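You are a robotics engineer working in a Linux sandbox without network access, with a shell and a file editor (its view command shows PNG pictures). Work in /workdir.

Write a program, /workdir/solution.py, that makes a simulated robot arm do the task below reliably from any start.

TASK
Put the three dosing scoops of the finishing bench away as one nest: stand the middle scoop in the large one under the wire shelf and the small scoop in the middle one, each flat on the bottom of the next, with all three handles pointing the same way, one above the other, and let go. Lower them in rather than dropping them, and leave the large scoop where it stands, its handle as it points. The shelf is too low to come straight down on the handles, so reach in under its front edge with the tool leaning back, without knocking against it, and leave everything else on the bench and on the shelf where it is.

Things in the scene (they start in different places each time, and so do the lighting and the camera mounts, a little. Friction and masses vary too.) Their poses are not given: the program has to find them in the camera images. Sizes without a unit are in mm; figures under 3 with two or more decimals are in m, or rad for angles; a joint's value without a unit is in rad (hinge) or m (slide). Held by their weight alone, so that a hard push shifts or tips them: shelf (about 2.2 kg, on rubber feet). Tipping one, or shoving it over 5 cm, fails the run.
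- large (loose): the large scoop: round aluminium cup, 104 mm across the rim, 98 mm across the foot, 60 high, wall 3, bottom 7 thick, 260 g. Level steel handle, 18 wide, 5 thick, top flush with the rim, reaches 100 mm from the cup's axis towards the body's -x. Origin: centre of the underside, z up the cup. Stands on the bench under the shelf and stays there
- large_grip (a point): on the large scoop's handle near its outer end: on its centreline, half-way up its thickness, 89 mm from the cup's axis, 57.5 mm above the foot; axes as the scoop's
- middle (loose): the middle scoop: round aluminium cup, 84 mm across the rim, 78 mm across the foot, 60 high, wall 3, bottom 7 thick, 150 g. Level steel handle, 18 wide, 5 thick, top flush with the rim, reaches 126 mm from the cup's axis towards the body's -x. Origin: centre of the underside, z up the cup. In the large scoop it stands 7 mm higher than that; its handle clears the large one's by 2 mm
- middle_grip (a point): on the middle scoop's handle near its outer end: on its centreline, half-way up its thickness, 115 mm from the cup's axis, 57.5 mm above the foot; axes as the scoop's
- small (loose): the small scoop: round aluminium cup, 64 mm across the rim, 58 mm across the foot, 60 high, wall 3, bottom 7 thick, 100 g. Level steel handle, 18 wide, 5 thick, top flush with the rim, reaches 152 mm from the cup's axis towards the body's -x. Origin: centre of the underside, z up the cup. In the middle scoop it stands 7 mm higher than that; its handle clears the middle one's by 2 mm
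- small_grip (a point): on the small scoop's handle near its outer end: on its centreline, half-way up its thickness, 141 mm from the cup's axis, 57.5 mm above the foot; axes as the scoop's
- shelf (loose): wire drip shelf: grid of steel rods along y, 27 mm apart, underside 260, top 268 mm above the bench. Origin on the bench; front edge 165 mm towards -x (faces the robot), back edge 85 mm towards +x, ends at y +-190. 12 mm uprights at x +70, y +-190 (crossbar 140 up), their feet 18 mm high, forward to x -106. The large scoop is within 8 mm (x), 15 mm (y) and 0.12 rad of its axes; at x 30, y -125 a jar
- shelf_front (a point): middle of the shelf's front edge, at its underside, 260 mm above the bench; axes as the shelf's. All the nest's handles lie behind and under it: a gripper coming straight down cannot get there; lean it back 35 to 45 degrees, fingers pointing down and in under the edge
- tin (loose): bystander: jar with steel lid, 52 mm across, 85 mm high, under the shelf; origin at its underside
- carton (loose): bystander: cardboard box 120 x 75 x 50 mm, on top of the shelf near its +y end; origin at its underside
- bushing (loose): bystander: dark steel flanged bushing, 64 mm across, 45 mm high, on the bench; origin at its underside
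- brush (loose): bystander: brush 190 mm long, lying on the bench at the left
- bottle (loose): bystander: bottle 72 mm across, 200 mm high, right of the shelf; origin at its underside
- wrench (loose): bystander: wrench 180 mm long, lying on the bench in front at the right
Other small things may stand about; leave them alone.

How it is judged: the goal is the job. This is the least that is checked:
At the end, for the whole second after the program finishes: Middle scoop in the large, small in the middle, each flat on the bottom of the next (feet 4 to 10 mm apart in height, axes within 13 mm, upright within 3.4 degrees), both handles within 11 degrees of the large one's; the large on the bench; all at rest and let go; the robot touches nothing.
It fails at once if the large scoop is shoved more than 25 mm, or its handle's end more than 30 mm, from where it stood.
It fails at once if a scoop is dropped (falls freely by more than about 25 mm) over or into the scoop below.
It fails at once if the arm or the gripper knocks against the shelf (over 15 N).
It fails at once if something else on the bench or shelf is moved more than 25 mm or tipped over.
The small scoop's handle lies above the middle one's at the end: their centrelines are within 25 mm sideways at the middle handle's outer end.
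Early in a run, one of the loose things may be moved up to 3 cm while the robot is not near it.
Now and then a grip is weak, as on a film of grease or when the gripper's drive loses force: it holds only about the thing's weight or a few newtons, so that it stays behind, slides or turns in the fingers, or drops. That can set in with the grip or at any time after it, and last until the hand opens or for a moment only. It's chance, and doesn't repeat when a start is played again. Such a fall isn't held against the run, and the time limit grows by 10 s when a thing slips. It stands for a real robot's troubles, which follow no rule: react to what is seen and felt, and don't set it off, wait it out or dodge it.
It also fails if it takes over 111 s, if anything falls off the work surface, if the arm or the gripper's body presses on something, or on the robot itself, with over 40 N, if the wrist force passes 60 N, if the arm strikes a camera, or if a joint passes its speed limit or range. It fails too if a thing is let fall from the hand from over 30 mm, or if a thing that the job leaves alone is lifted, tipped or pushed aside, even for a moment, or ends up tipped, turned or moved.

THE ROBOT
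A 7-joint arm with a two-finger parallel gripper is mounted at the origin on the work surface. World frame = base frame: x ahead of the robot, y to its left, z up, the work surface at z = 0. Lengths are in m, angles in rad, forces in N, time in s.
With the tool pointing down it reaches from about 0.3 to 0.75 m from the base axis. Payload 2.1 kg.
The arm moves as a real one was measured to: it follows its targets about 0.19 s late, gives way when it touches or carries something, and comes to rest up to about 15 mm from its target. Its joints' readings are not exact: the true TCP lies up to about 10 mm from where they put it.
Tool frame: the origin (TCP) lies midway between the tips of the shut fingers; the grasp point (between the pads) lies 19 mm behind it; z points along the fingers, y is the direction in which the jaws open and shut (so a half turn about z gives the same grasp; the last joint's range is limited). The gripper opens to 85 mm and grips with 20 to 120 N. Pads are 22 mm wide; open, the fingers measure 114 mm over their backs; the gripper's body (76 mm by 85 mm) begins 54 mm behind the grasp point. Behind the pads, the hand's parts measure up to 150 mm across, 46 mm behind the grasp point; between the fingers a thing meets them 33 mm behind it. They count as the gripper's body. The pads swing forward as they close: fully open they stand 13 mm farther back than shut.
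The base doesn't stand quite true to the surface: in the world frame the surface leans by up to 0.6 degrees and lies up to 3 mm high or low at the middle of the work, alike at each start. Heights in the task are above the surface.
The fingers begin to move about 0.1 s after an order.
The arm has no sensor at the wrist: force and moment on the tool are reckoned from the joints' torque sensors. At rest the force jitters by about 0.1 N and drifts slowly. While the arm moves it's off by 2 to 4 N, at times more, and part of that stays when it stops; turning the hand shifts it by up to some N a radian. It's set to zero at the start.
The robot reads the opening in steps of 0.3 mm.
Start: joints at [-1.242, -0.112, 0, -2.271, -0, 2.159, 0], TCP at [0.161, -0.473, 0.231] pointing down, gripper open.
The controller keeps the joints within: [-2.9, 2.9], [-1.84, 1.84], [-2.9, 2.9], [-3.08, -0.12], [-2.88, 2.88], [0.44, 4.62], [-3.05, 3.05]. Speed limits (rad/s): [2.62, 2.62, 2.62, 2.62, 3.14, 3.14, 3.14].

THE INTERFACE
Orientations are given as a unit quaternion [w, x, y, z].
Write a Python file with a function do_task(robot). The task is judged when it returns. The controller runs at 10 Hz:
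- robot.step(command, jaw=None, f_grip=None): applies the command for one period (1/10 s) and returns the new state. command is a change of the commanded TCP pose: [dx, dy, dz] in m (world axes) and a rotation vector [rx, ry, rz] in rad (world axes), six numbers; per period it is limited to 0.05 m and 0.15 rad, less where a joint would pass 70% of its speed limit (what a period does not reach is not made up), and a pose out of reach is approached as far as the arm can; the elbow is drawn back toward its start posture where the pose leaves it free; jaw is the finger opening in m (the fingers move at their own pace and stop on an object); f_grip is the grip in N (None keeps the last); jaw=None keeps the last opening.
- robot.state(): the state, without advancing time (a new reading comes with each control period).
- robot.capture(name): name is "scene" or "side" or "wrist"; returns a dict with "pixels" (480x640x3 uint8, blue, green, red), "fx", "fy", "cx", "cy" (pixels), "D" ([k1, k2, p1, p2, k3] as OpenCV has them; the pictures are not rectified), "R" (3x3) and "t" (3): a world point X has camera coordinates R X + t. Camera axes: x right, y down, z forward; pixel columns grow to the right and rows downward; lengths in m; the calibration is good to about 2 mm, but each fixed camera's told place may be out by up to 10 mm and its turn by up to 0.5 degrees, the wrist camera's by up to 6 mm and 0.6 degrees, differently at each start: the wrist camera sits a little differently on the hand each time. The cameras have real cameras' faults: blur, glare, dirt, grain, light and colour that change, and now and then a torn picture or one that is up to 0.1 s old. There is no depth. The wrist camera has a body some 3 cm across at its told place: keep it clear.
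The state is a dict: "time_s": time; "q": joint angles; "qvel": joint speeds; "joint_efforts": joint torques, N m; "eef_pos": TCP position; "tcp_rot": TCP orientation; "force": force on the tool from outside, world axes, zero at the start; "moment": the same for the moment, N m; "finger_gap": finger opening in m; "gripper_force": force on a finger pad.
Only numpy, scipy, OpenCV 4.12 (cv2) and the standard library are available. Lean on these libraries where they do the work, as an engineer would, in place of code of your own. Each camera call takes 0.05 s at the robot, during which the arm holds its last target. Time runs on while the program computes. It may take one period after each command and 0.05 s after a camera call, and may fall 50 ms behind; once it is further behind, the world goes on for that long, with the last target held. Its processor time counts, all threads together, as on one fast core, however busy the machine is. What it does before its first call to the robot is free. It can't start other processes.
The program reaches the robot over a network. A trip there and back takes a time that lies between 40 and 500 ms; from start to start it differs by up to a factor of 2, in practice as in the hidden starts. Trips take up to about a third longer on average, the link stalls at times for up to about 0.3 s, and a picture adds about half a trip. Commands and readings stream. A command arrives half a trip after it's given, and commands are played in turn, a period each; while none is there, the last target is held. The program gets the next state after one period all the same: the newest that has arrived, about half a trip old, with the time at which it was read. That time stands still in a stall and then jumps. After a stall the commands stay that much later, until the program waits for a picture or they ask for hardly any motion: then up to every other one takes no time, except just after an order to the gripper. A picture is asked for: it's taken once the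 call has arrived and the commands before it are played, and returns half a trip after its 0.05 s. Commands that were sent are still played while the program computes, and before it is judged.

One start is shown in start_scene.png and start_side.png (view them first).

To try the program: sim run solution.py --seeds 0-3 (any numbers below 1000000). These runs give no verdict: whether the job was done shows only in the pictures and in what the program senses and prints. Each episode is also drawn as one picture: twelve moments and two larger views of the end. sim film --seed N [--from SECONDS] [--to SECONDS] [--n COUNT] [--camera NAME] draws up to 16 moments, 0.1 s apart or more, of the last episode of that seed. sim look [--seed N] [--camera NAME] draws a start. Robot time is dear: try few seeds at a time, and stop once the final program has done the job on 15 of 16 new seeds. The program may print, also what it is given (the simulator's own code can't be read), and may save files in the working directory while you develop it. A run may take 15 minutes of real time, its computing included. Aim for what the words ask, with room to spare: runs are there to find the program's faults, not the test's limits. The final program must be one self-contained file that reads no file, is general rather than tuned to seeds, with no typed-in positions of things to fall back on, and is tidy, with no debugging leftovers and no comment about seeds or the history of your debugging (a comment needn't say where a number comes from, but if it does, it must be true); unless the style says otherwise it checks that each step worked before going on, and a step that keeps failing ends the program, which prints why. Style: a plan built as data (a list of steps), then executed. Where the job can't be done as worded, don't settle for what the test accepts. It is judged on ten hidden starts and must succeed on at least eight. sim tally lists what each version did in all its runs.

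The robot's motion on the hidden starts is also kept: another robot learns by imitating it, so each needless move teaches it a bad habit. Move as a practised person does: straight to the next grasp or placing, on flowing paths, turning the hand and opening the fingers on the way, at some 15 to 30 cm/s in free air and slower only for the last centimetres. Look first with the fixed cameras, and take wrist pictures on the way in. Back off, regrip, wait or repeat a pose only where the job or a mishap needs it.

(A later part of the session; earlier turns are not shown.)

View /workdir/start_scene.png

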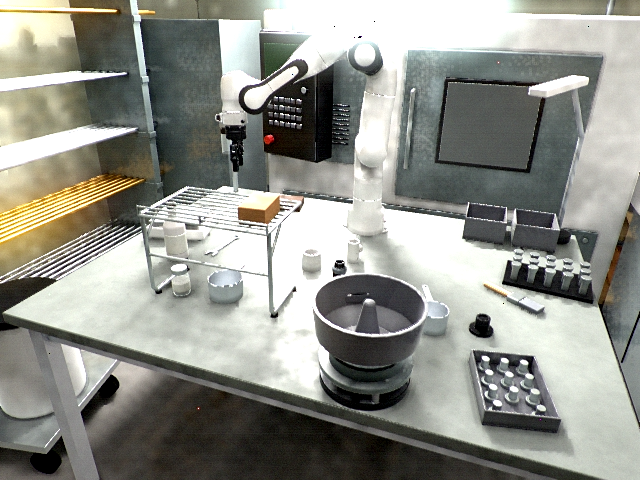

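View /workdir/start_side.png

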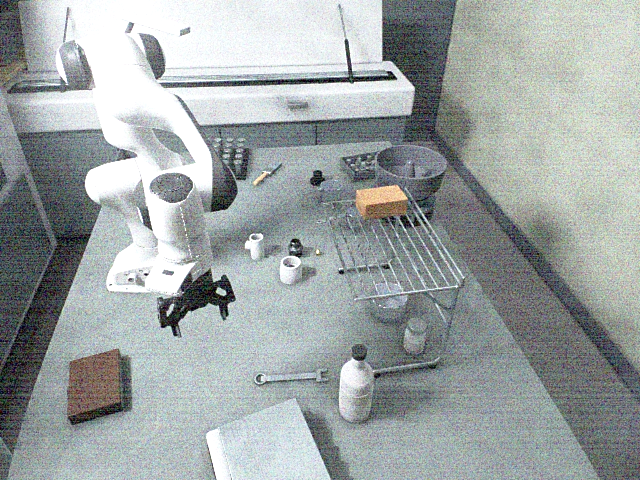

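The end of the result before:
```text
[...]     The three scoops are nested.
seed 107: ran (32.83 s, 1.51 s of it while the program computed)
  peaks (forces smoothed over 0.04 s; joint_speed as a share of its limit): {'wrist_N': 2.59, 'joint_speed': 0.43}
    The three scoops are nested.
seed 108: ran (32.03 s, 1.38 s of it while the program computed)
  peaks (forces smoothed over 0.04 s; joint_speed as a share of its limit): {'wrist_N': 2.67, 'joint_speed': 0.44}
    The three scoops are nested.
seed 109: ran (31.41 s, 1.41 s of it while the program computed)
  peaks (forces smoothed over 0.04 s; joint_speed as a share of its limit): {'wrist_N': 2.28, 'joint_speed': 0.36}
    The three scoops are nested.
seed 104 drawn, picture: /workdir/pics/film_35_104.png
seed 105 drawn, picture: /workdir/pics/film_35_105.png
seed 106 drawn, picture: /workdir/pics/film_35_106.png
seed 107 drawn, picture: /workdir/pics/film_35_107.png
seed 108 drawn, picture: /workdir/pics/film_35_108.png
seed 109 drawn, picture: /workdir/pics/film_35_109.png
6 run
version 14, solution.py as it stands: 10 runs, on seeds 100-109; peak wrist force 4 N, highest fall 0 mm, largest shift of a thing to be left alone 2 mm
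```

```bash
cd /workdir && sim film --seed 101 --from 10.3 --to 11.7 --n 8 --camera wrist; sim film --seed 101 --from 16.9 --to 18.3 --n 8 --camera wrist; python3 - <<'E'
import cv2,glob,os,numpy as np
f=sorted(glob.glob('pics/part_*_101.png'),key=os.path.getmtime)[-2:]
cv2.imwrite('v2.png',np.vstack([cv2.resize(cv2.imread(x),None,fx=1.5,fy=1.5) for x in f]))
E
sim run solution.py --seeds 110-115 | grep -v "printed:"; sim tally | tail -1; md5sum solution.py
python3 - <<'E'
import cv2,glob,numpy as np
ims=[]
for s in range(100,116):
    im=cv2.imread(glob.glob(f'pics/film_*_{s}.png')[0])[675+205:675+315,230:370]
    v=cv2.resize(cv2.convertScaleAbs(im,alpha=125/im.mean()),None,fx=3.2,fy=3.2,interpolation=cv2.INTER_CUBIC);cv2.putText(v,str(s),(5,22),0,.7,(0,255,255),2);ims.append(v)
cv2.imwrite('v.png',np.vstack([np.hstack(ims[i:i+4]) for i in range(0,16,4)]))
E
```

View /workdir/v.png

View /workdir/v2.png

```text
picture: /workdir/pics/part_3_101.png
picture: /workdir/pics/part_4_101.png
seed 110: ran (34.67 s, 1.5 s of it while the program computed)
  peaks (forces smoothed over 0.04 s; joint_speed as a share of its limit): {'wrist_N': 2.62, 'joint_speed': 0.36}
    The three scoops are nested.
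seed 111: ran (32.93 s, 1.52 s of it while the program computed)
  peaks (forces smoothed over 0.04 s; joint_speed as a share of its limit): {'wrist_N': 2.84, 'joint_speed': 0.42}
    The three scoops are nested.
seed 112: ran (43.3 s, 1.68 s of it while the program computed)
  peaks (forces smoothed over 0.04 s; joint_speed as a share of its limit): {'wrist_N': 3.67, 'joint_speed': 0.33}
    9.8 s, carry: the middle scoop slipped in the fingers
    15.4 s, carry: the middle scoop slipped in the fingers
    The three scoops are nested.
seed 113: ran (48.95 s, 1.82 s of it while the program computed)
  peaks (forces smoothed over 0.04 s; joint_speed as a share of its limit): {'wrist_N': 2.49, 'joint_speed': 0.37}
    10.4 s, carry: the middle scoop slipped in the fingers
    16.7 s, carry: the middle scoop slipped in the fingers
    The three scoops are nested.
seed 114: ran (33.02 s, 1.57 s of it while the program computed)
  peaks (forces smoothed over 0.04 s; joint_speed as a share of its limit): {'wrist_N': 3.02, 'joint_speed': 0.39}
    The three scoops are nested.
seed 115: ran (31.59 s, 1.43 s of it while the program computed)
  peaks (forces smoothed over 0.04 s; joint_speed as a share of its limit): {'wrist_N': 2.83, 'joint_speed': 0.35}
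    The three scoops are nested.
seed 110 drawn, picture: /workdir/pics/film_41_110.png
seed 111 drawn, picture: /workdir/pics/film_41_111.png
seed 112 drawn, picture: /workdir/pics/film_41_112.png
seed 113 drawn, picture: /workdir/pics/film_41_113.png
seed 114 drawn, picture: /workdir/pics/film_41_114.png
seed 115 drawn, picture: /workdir/pics/film_41_115.png
6 run
version 14, solution.py as it stands: 16 runs, on seeds 100-115; peak wrist force 4 N, highest fall 0 mm, largest shift of a thing to be left alone 8 mm
cd7916666ff10a6d59545a884adabbbb  solution.py
```

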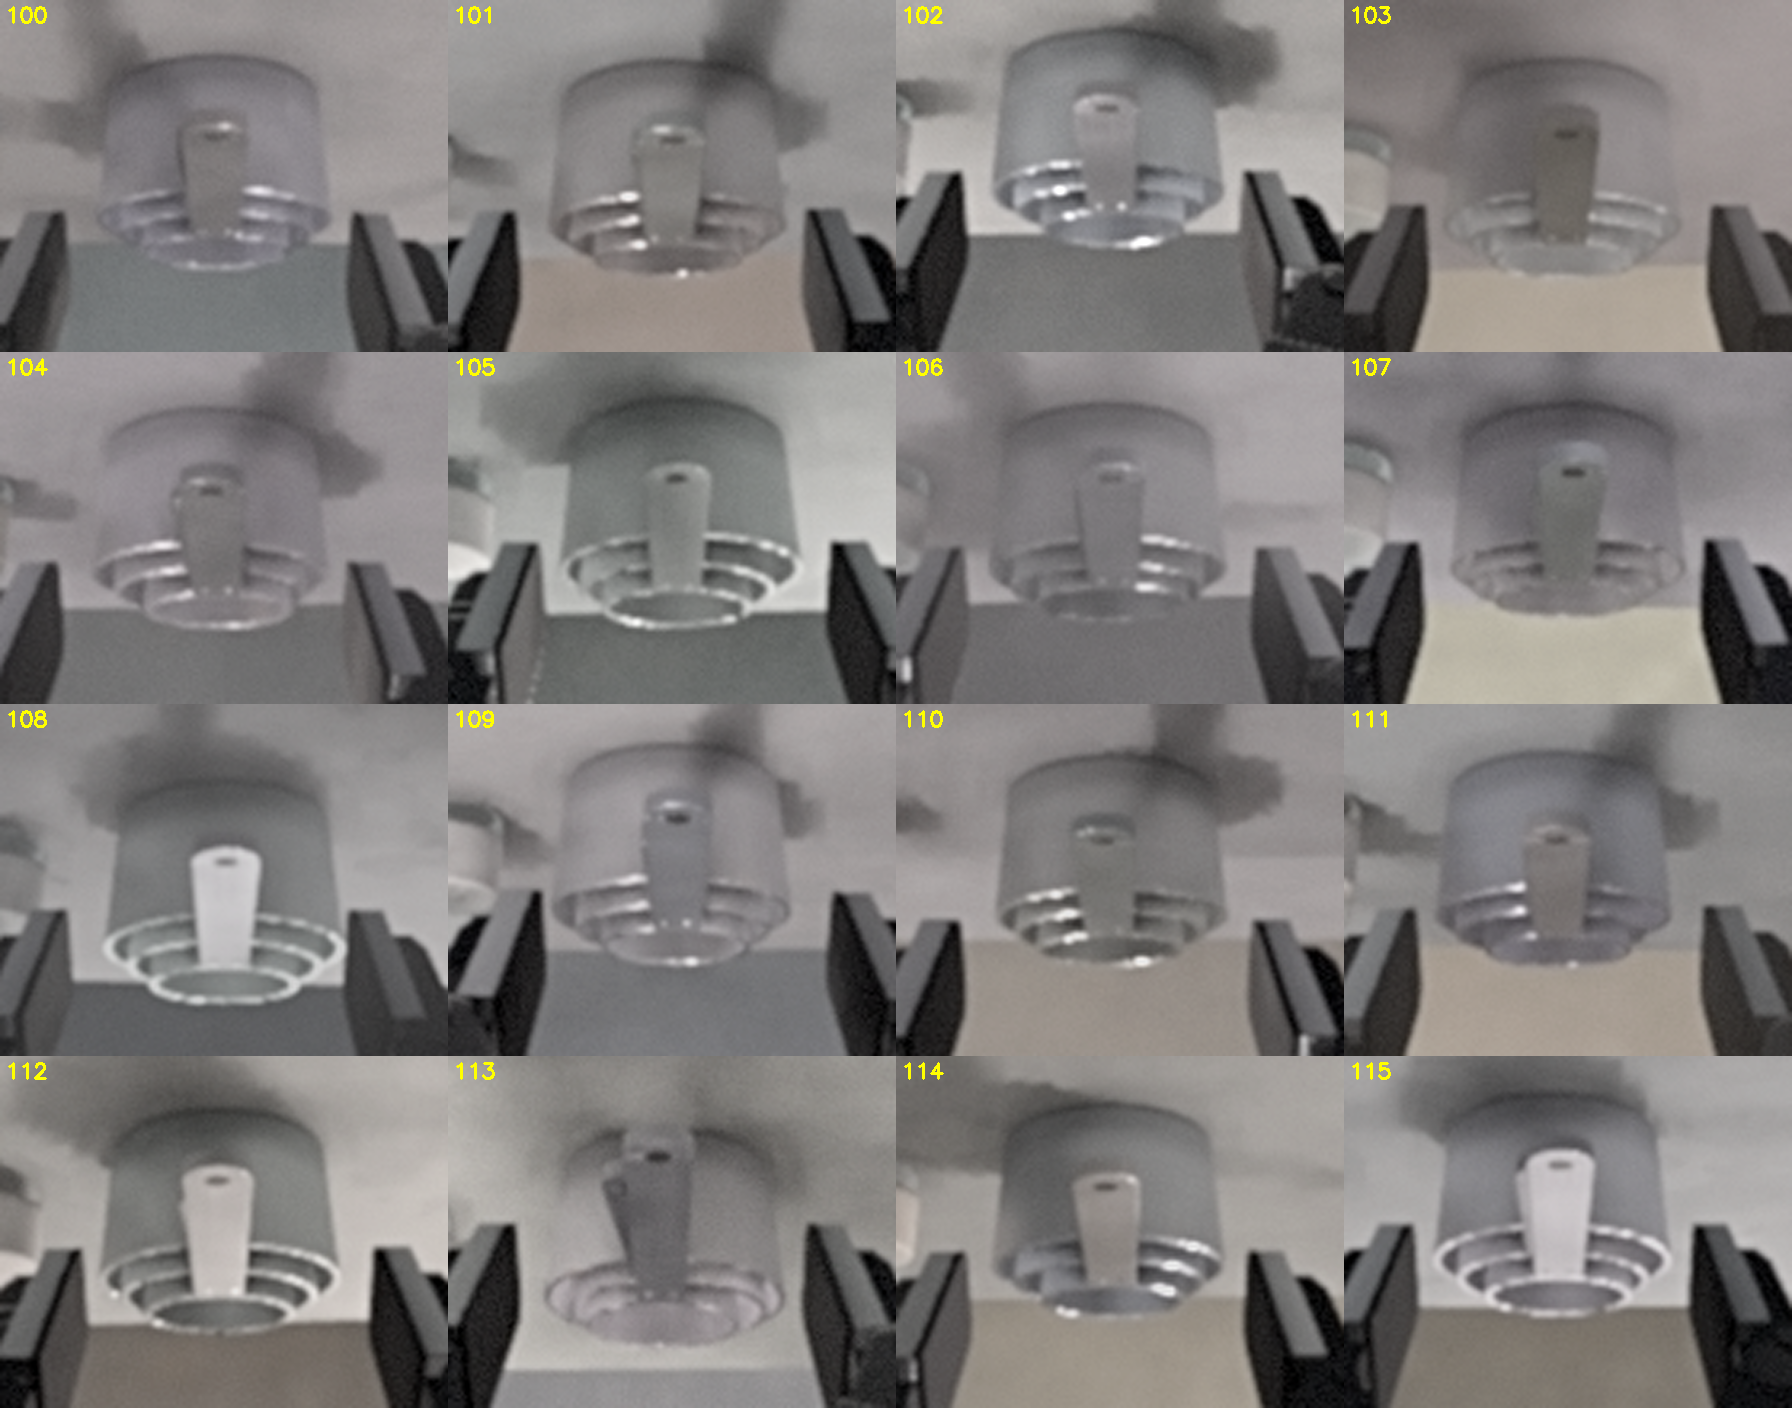

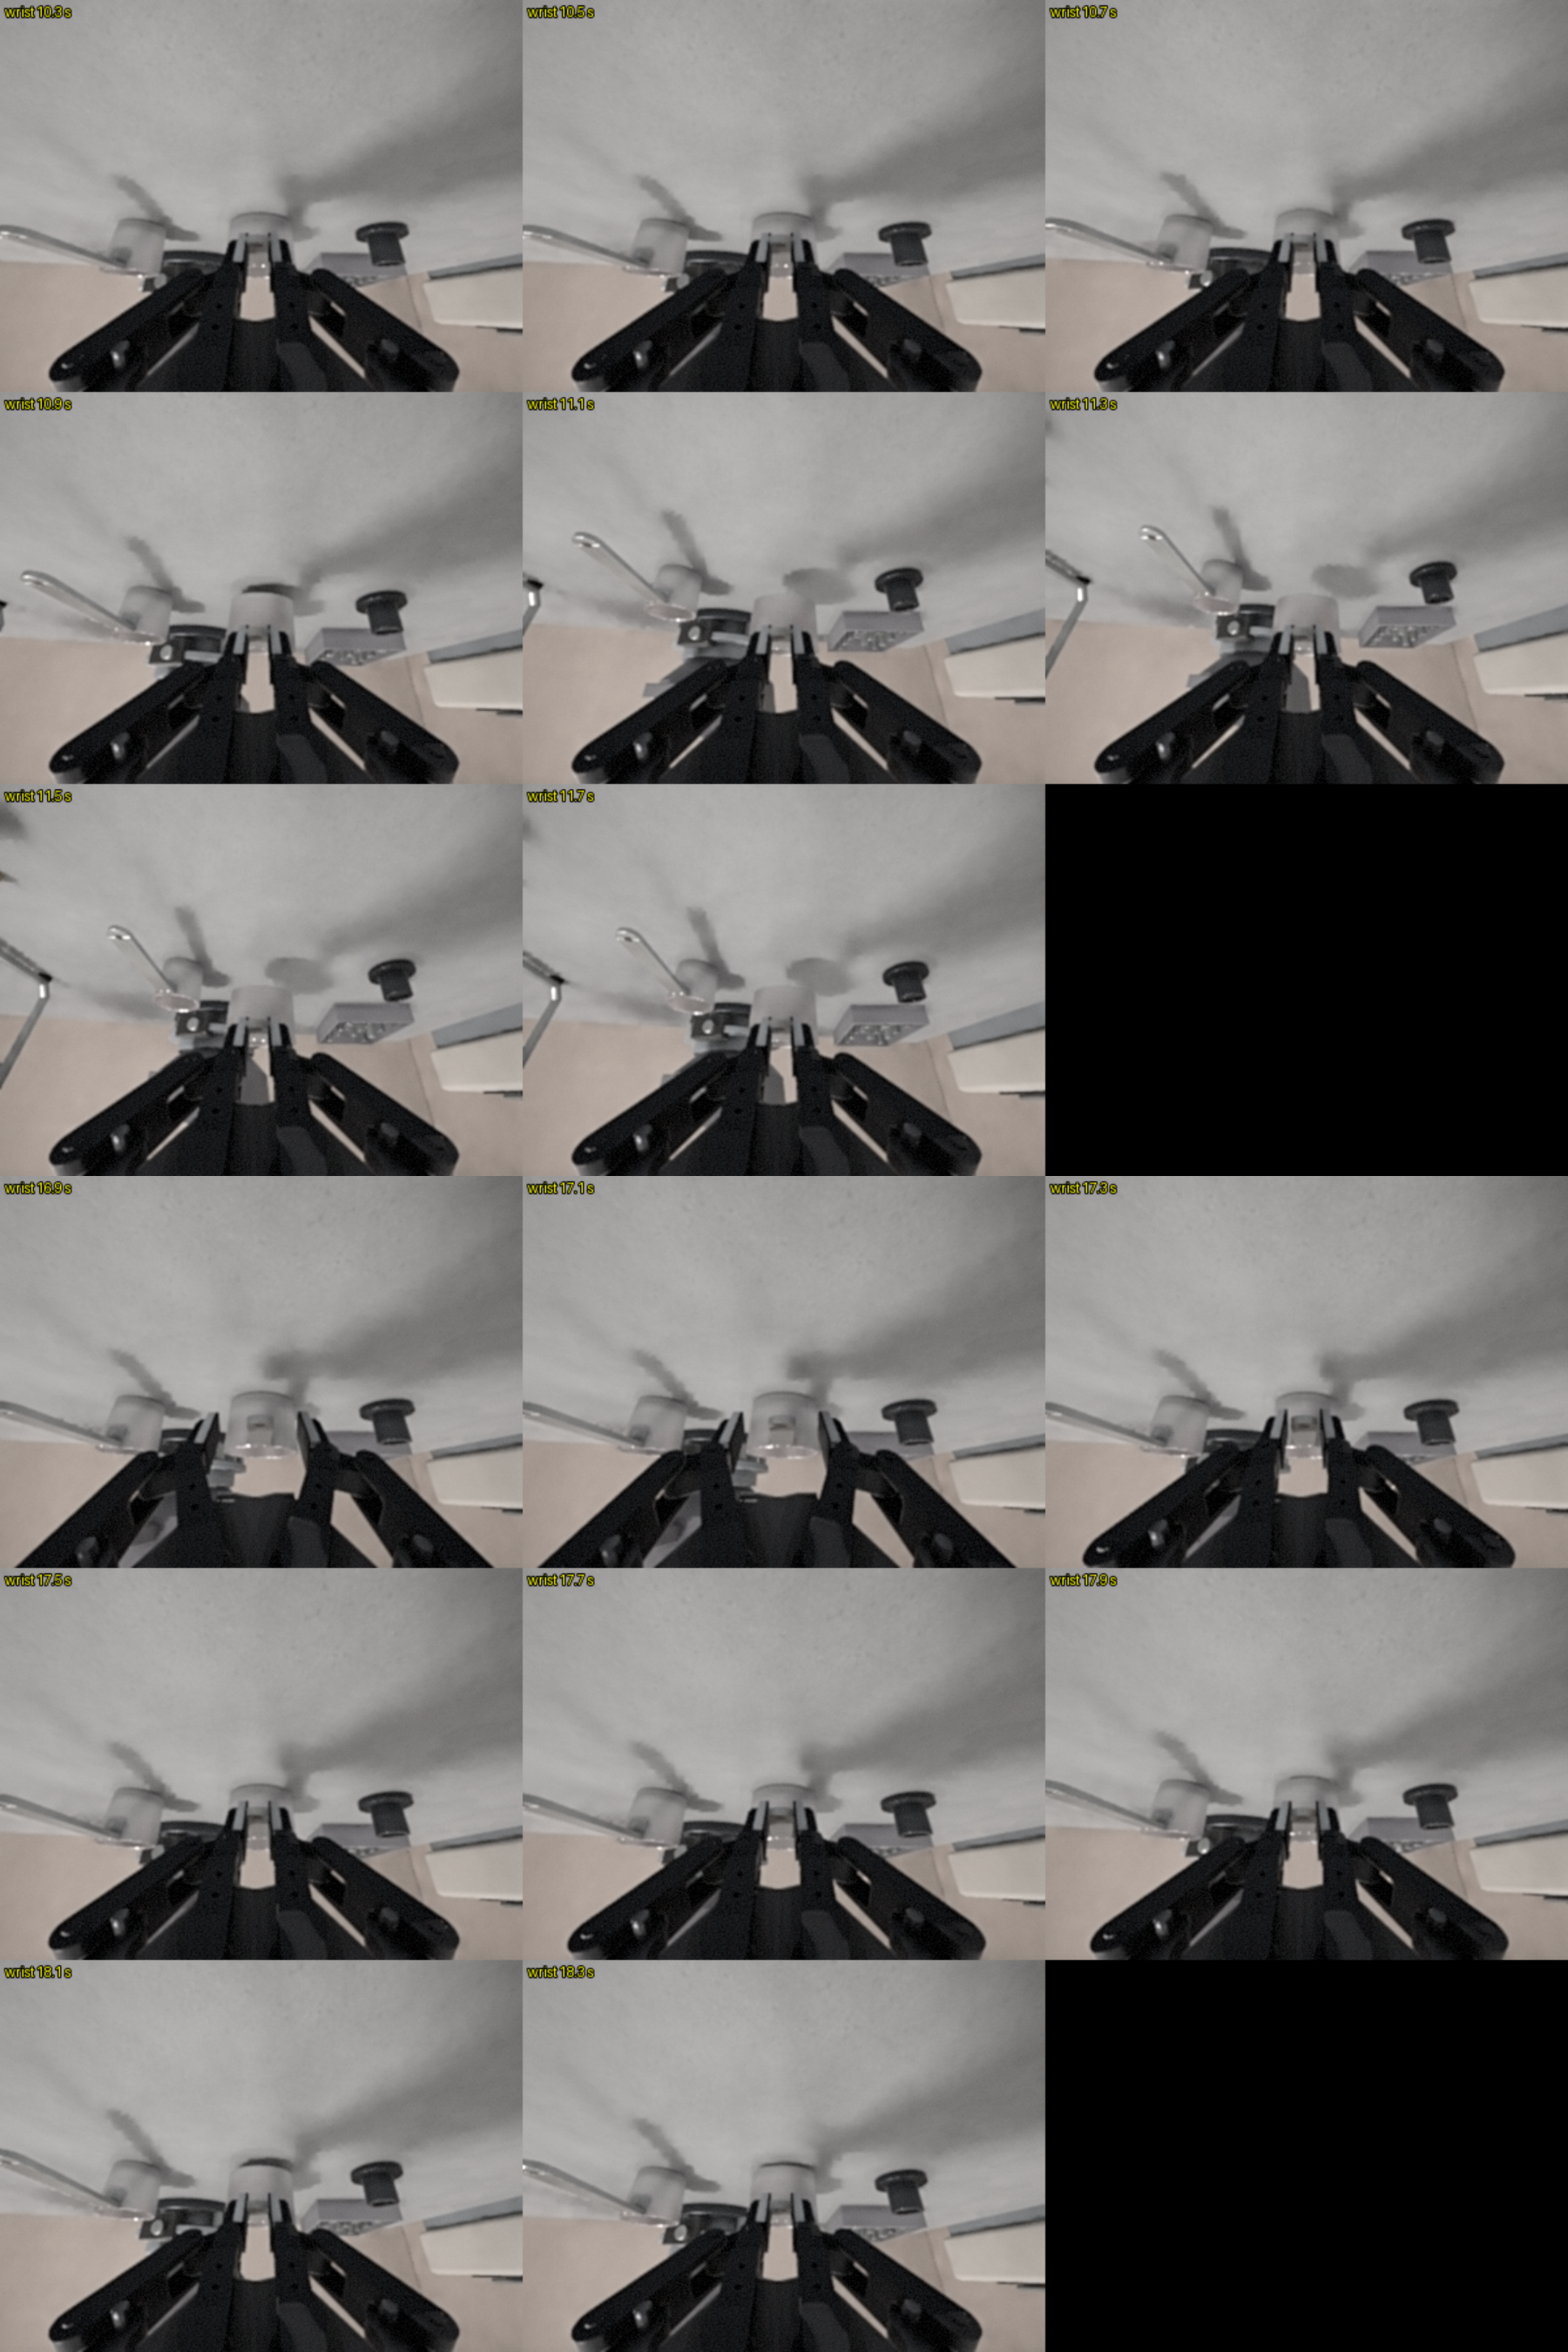

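```bash
cd /workdir && for p in 110:34.6 111:32.9 112:43.2 113:48.9 114:33 115:31.5; do sim film --seed ${p%:*} --from 0 --to ${p#*:} --n 2 --camera scene; done; python3 - <<'E'
import cv2,glob,os,numpy as np
ims=[]
for s in range(110,116):
    im=cv2.imread(sorted(glob.glob(f'pics/part_*_{s}.png'),key=os.path.getmtime)[-1]);h,w=im.shape[:2];print(im.shape)
    g=cv2.GaussianBlur(cv2.cvtColor(im,6),(3,3),0).astype(float);A,B=g[:,:w//2],g[:,w//2:];k=w/1280
    c=(slice(int(170*k),int(370*k)),slice(int(110*k),int(530*k)));A,B=A[c]*130/np.median(A[c]),B[c]*130/np.median(B[c])
    v=cv2.resize(np.clip(np.dstack([A,A,B]),0,255).astype(np.uint8),(966,460),interpolation=cv2.INTER_CUBIC);cv2.putText(v,str(s),(5,22),0,.7,(0,255,255),2);ims.append(v)
cv2.imwrite('v.png',np.vstack([np.hstack(ims[i:i+2]) for i in(0,2,4)]))
E
sim film --seed 113 --from 24 --to 48 --n 16 --camera wrist
```

View /workdir/v.png

```text
picture: /workdir/pics/part_5_110.png
picture: /workdir/pics/part_6_111.png
picture: /workdir/pics/part_7_112.png
picture: /workdir/pics/part_8_113.png
picture: /workdir/pics/part_9_114.png
picture: /workdir/pics/part_10_115.png
(450, 1200, 3)
(450, 1200, 3)
(450, 1200, 3)
(450, 1200, 3)
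(450, 1200, 3)
(450, 1200, 3)
picture: /workdir/pics/part_11_113.png
```

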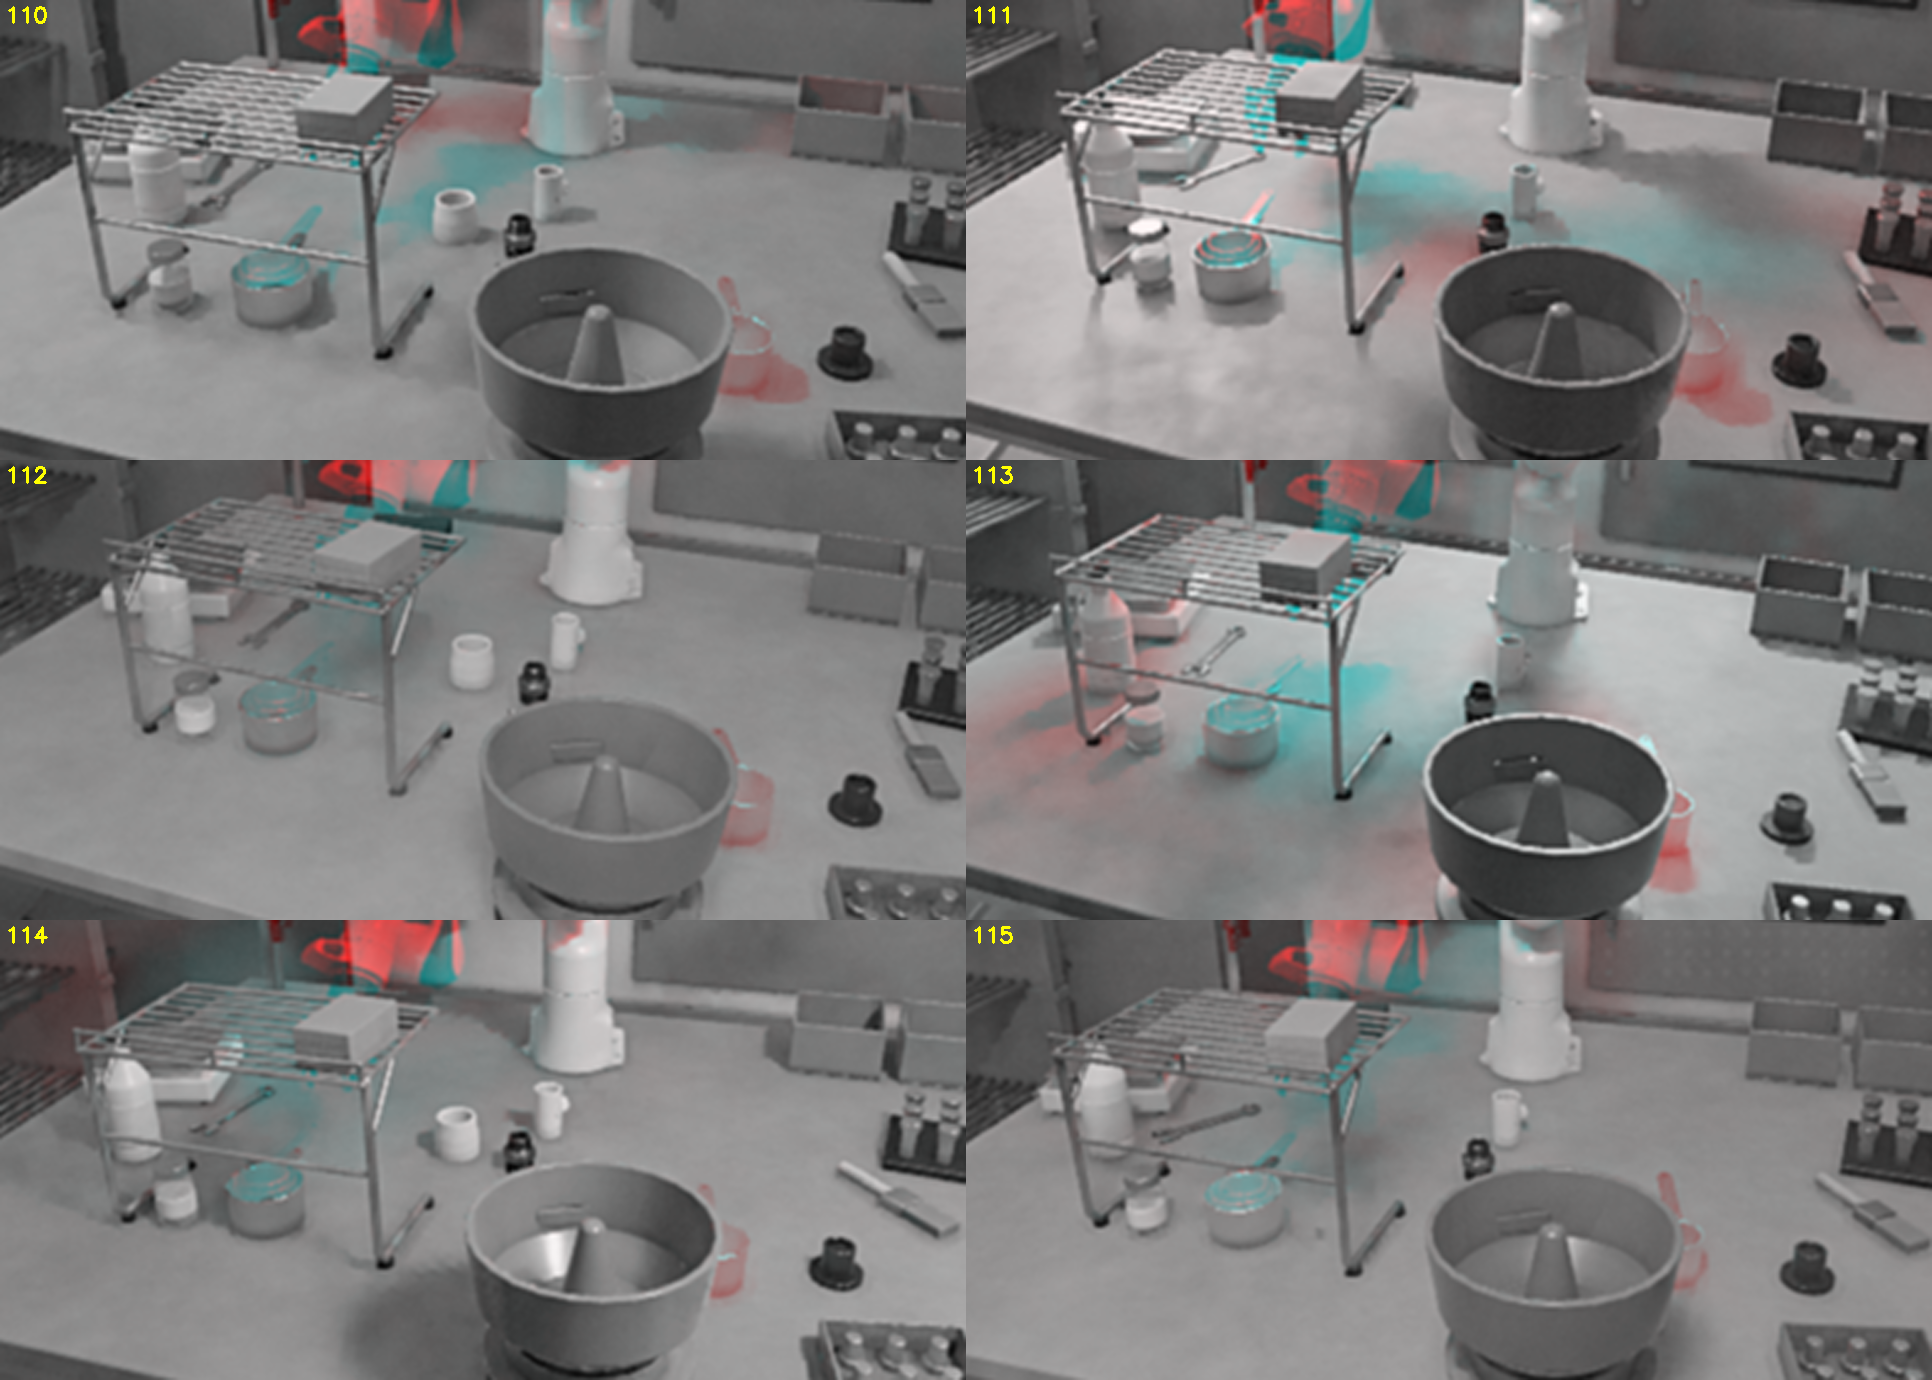

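```bash
cd /workdir && for p in 110:34.6 111:32.9 112:43.2 113:48.9 114:33 115:31.5; do sim film --seed ${p%:*} --from 0 --to ${p#*:} --n 2 --camera side >/dev/null; done; python3 - <<'E'
import cv2,glob,os,numpy as np
ims=[]
for s in range(110,116):
    im=cv2.imread(sorted(glob.glob(f'pics/part_*_{s}.png'),key=os.path.getmtime)[-1]);h,w=im.shape[:2]
    g=cv2.cvtColor(im,6).astype(float);A,B=g[:,:w//2],g[:,w//2:]
    c=(slice(215,345),slice(255,415));A,B=A[c]*130/np.median(A[c]),B[c]*130/np.median(B[c])
    v=cv2.resize(np.clip(np.dstack([A,A,B]),0,255).astype(np.uint8),None,fx=4,fy=4,interpolation=cv2.INTER_CUBIC);cv2.putText(v,str(s),(5,22),0,.7,(0,255,255),2);ims.append(v)
cv2.imwrite('v.png',np.vstack([np.hstack(ims[i:i+3]) for i in(0,3)]))
im=cv2.imread('pics/part_11_113.png');h,w=im.shape[0]//4,im.shape[1]//4
cv2.imwrite('v2.png',np.vstack([np.hstack([cv2.resize(im[r*h+70:r*h+170,c*w+95:c*w+205],None,fx=4,fy=4,interpolation=cv2.INTER_CUBIC) for c in range(4)]) for r in range(4)]))
E
```

View /workdir/v.png

View /workdir/v2.png

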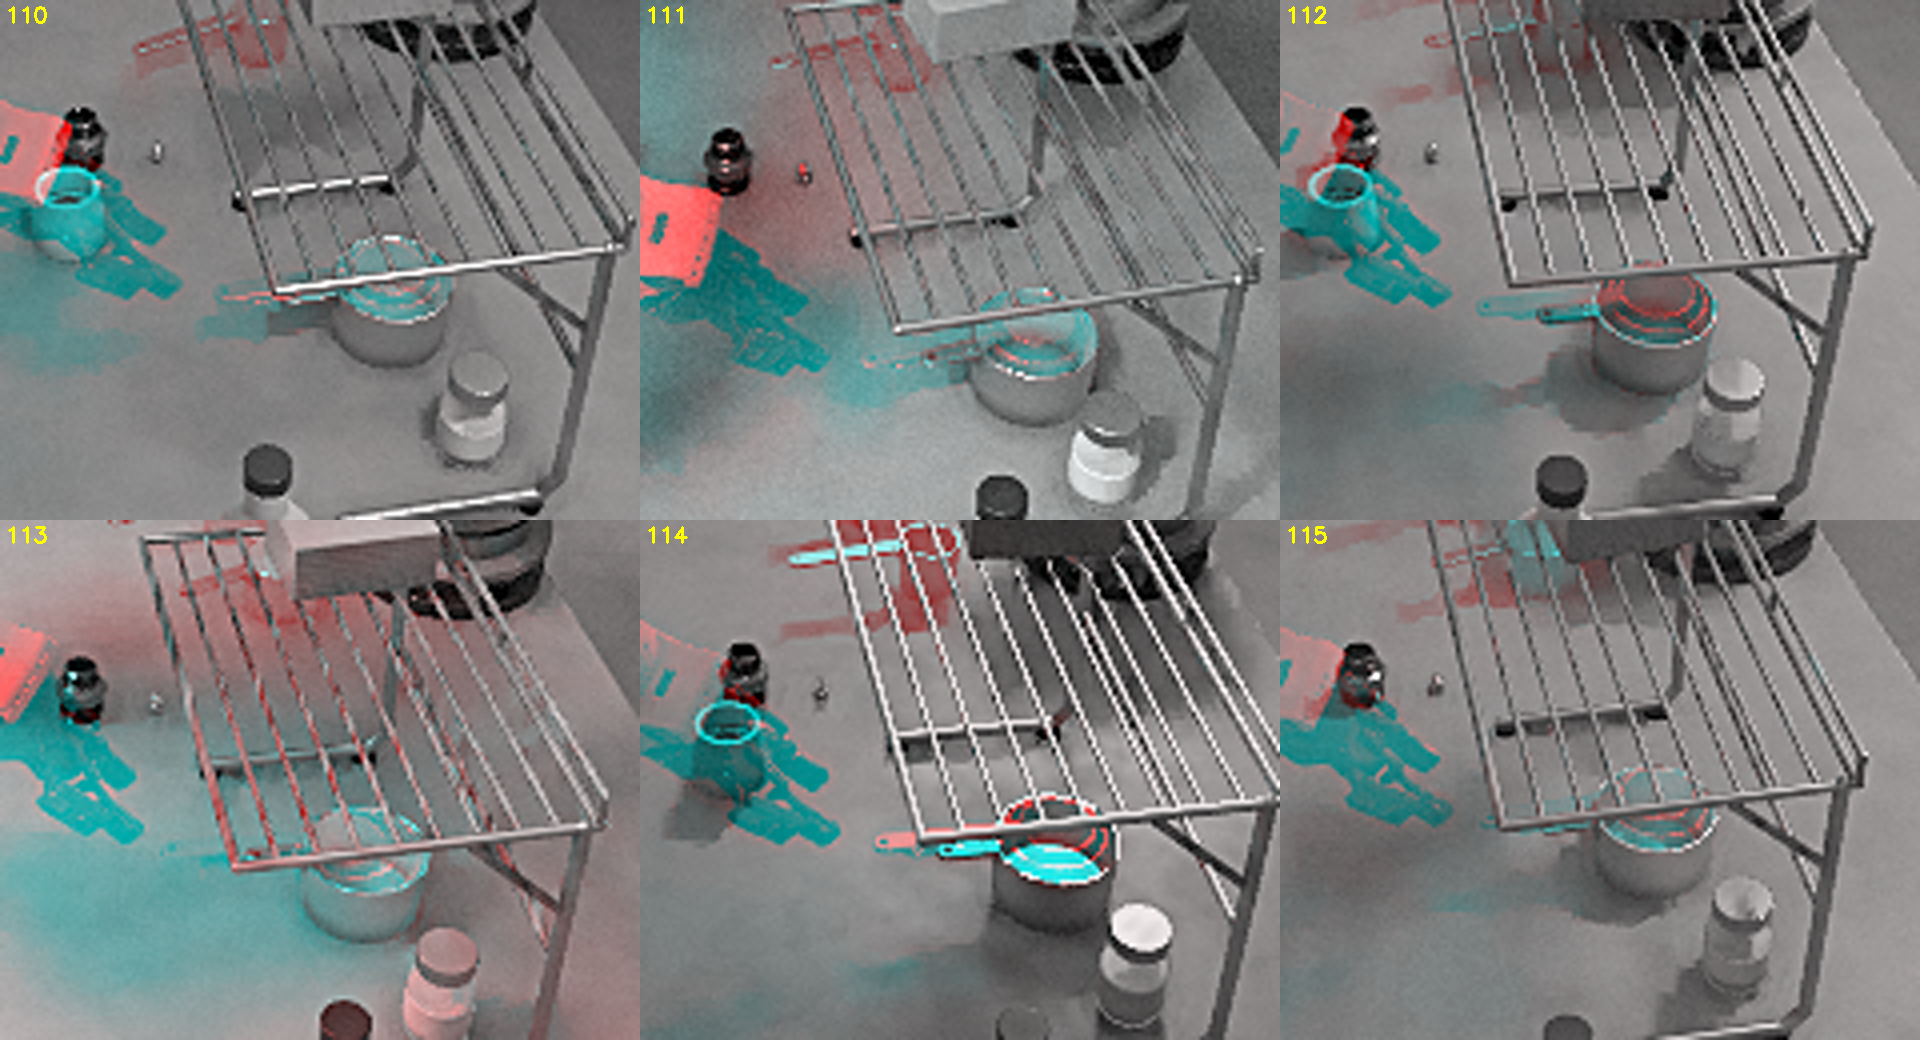

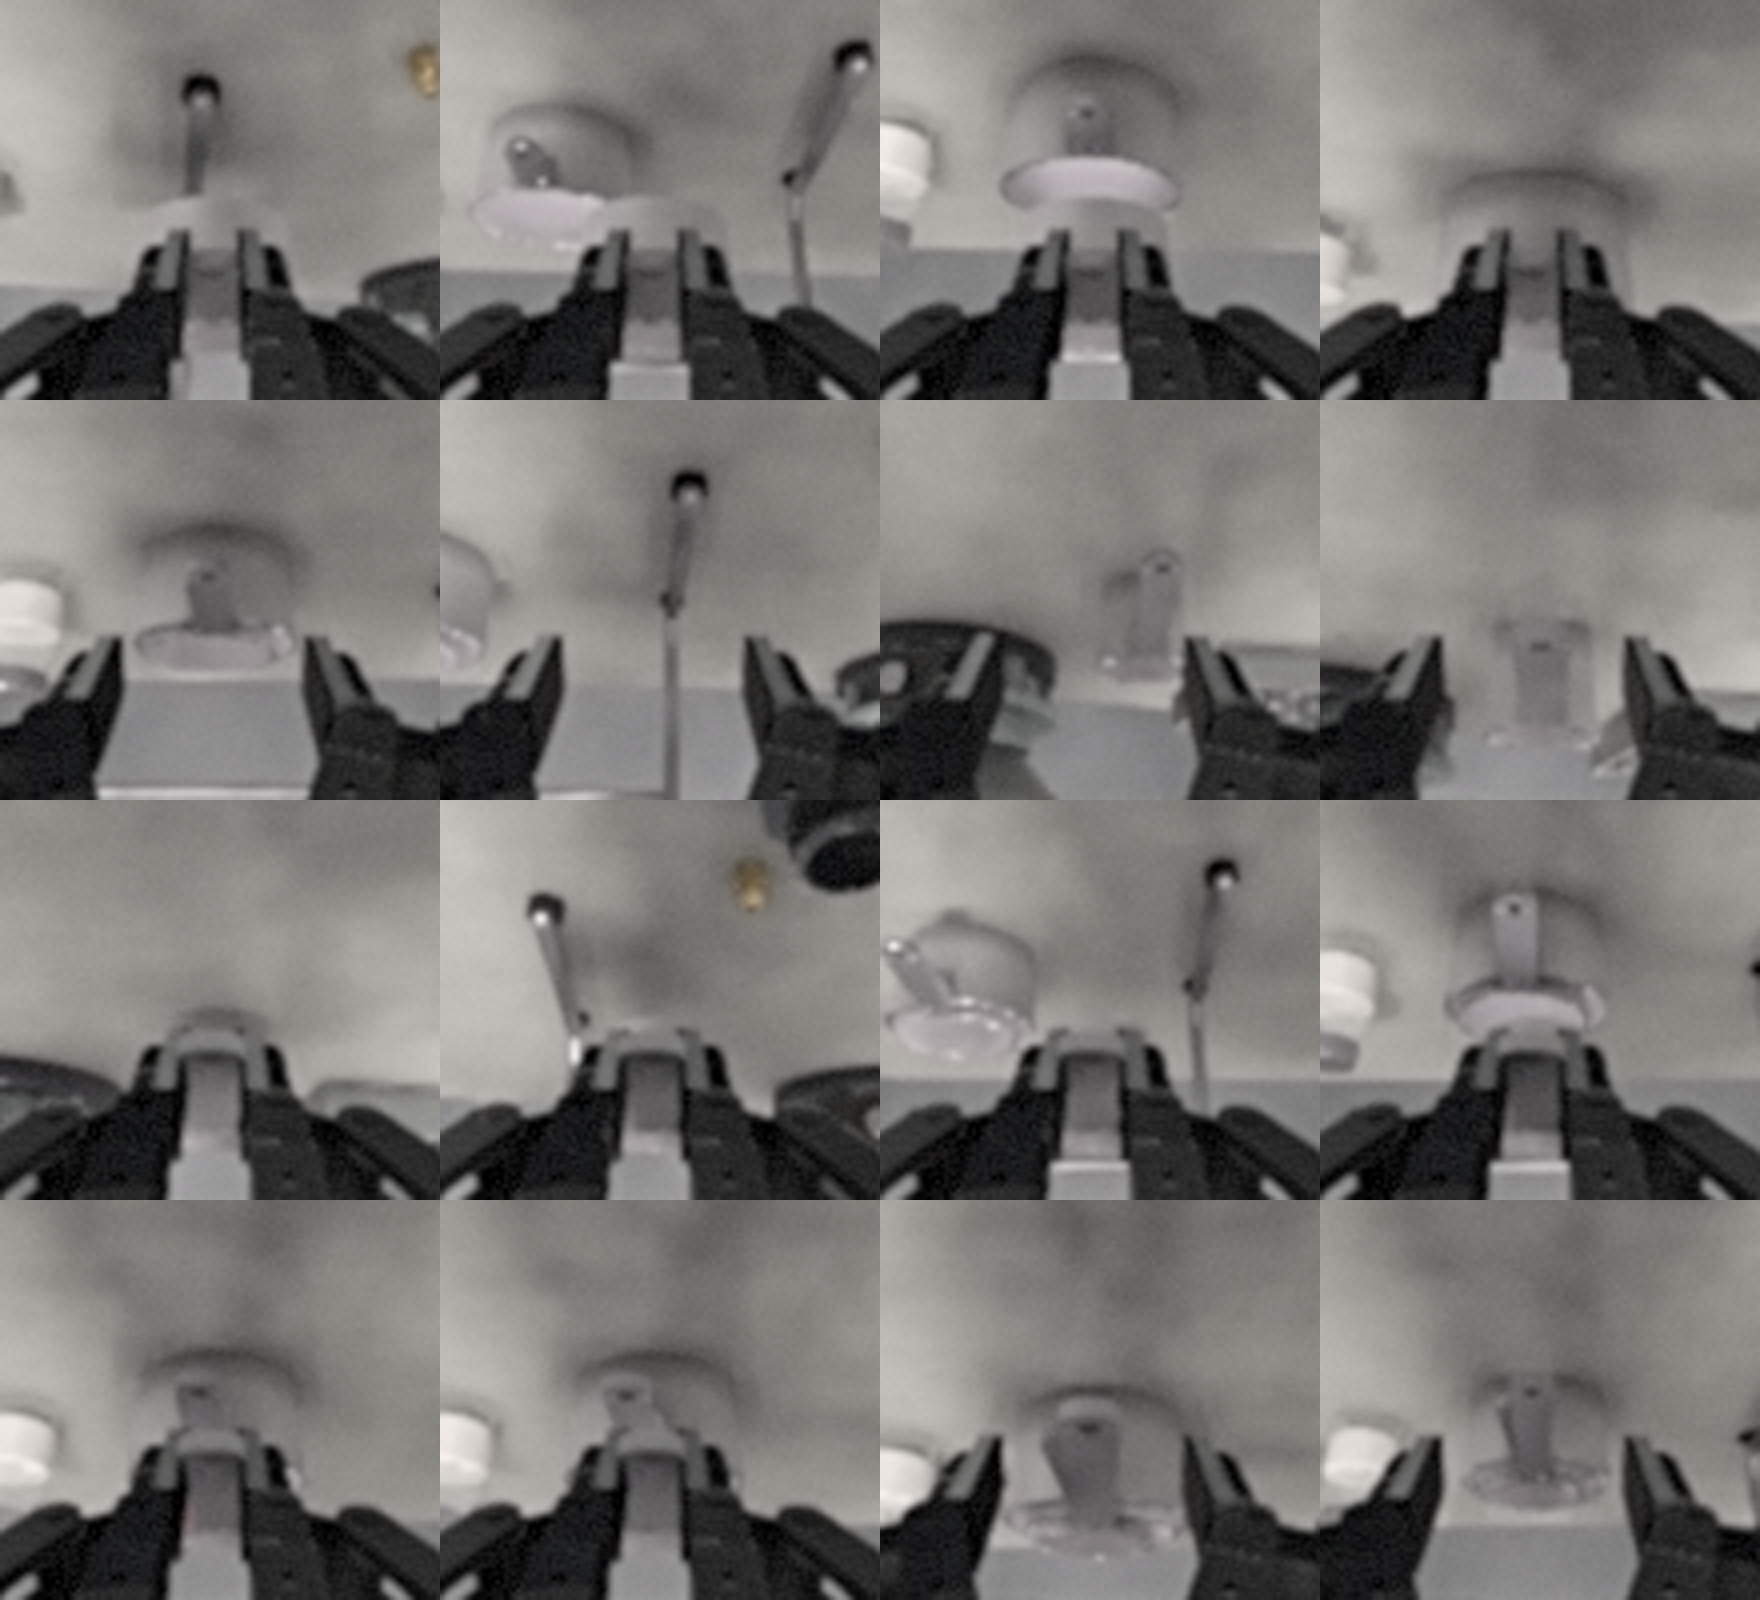

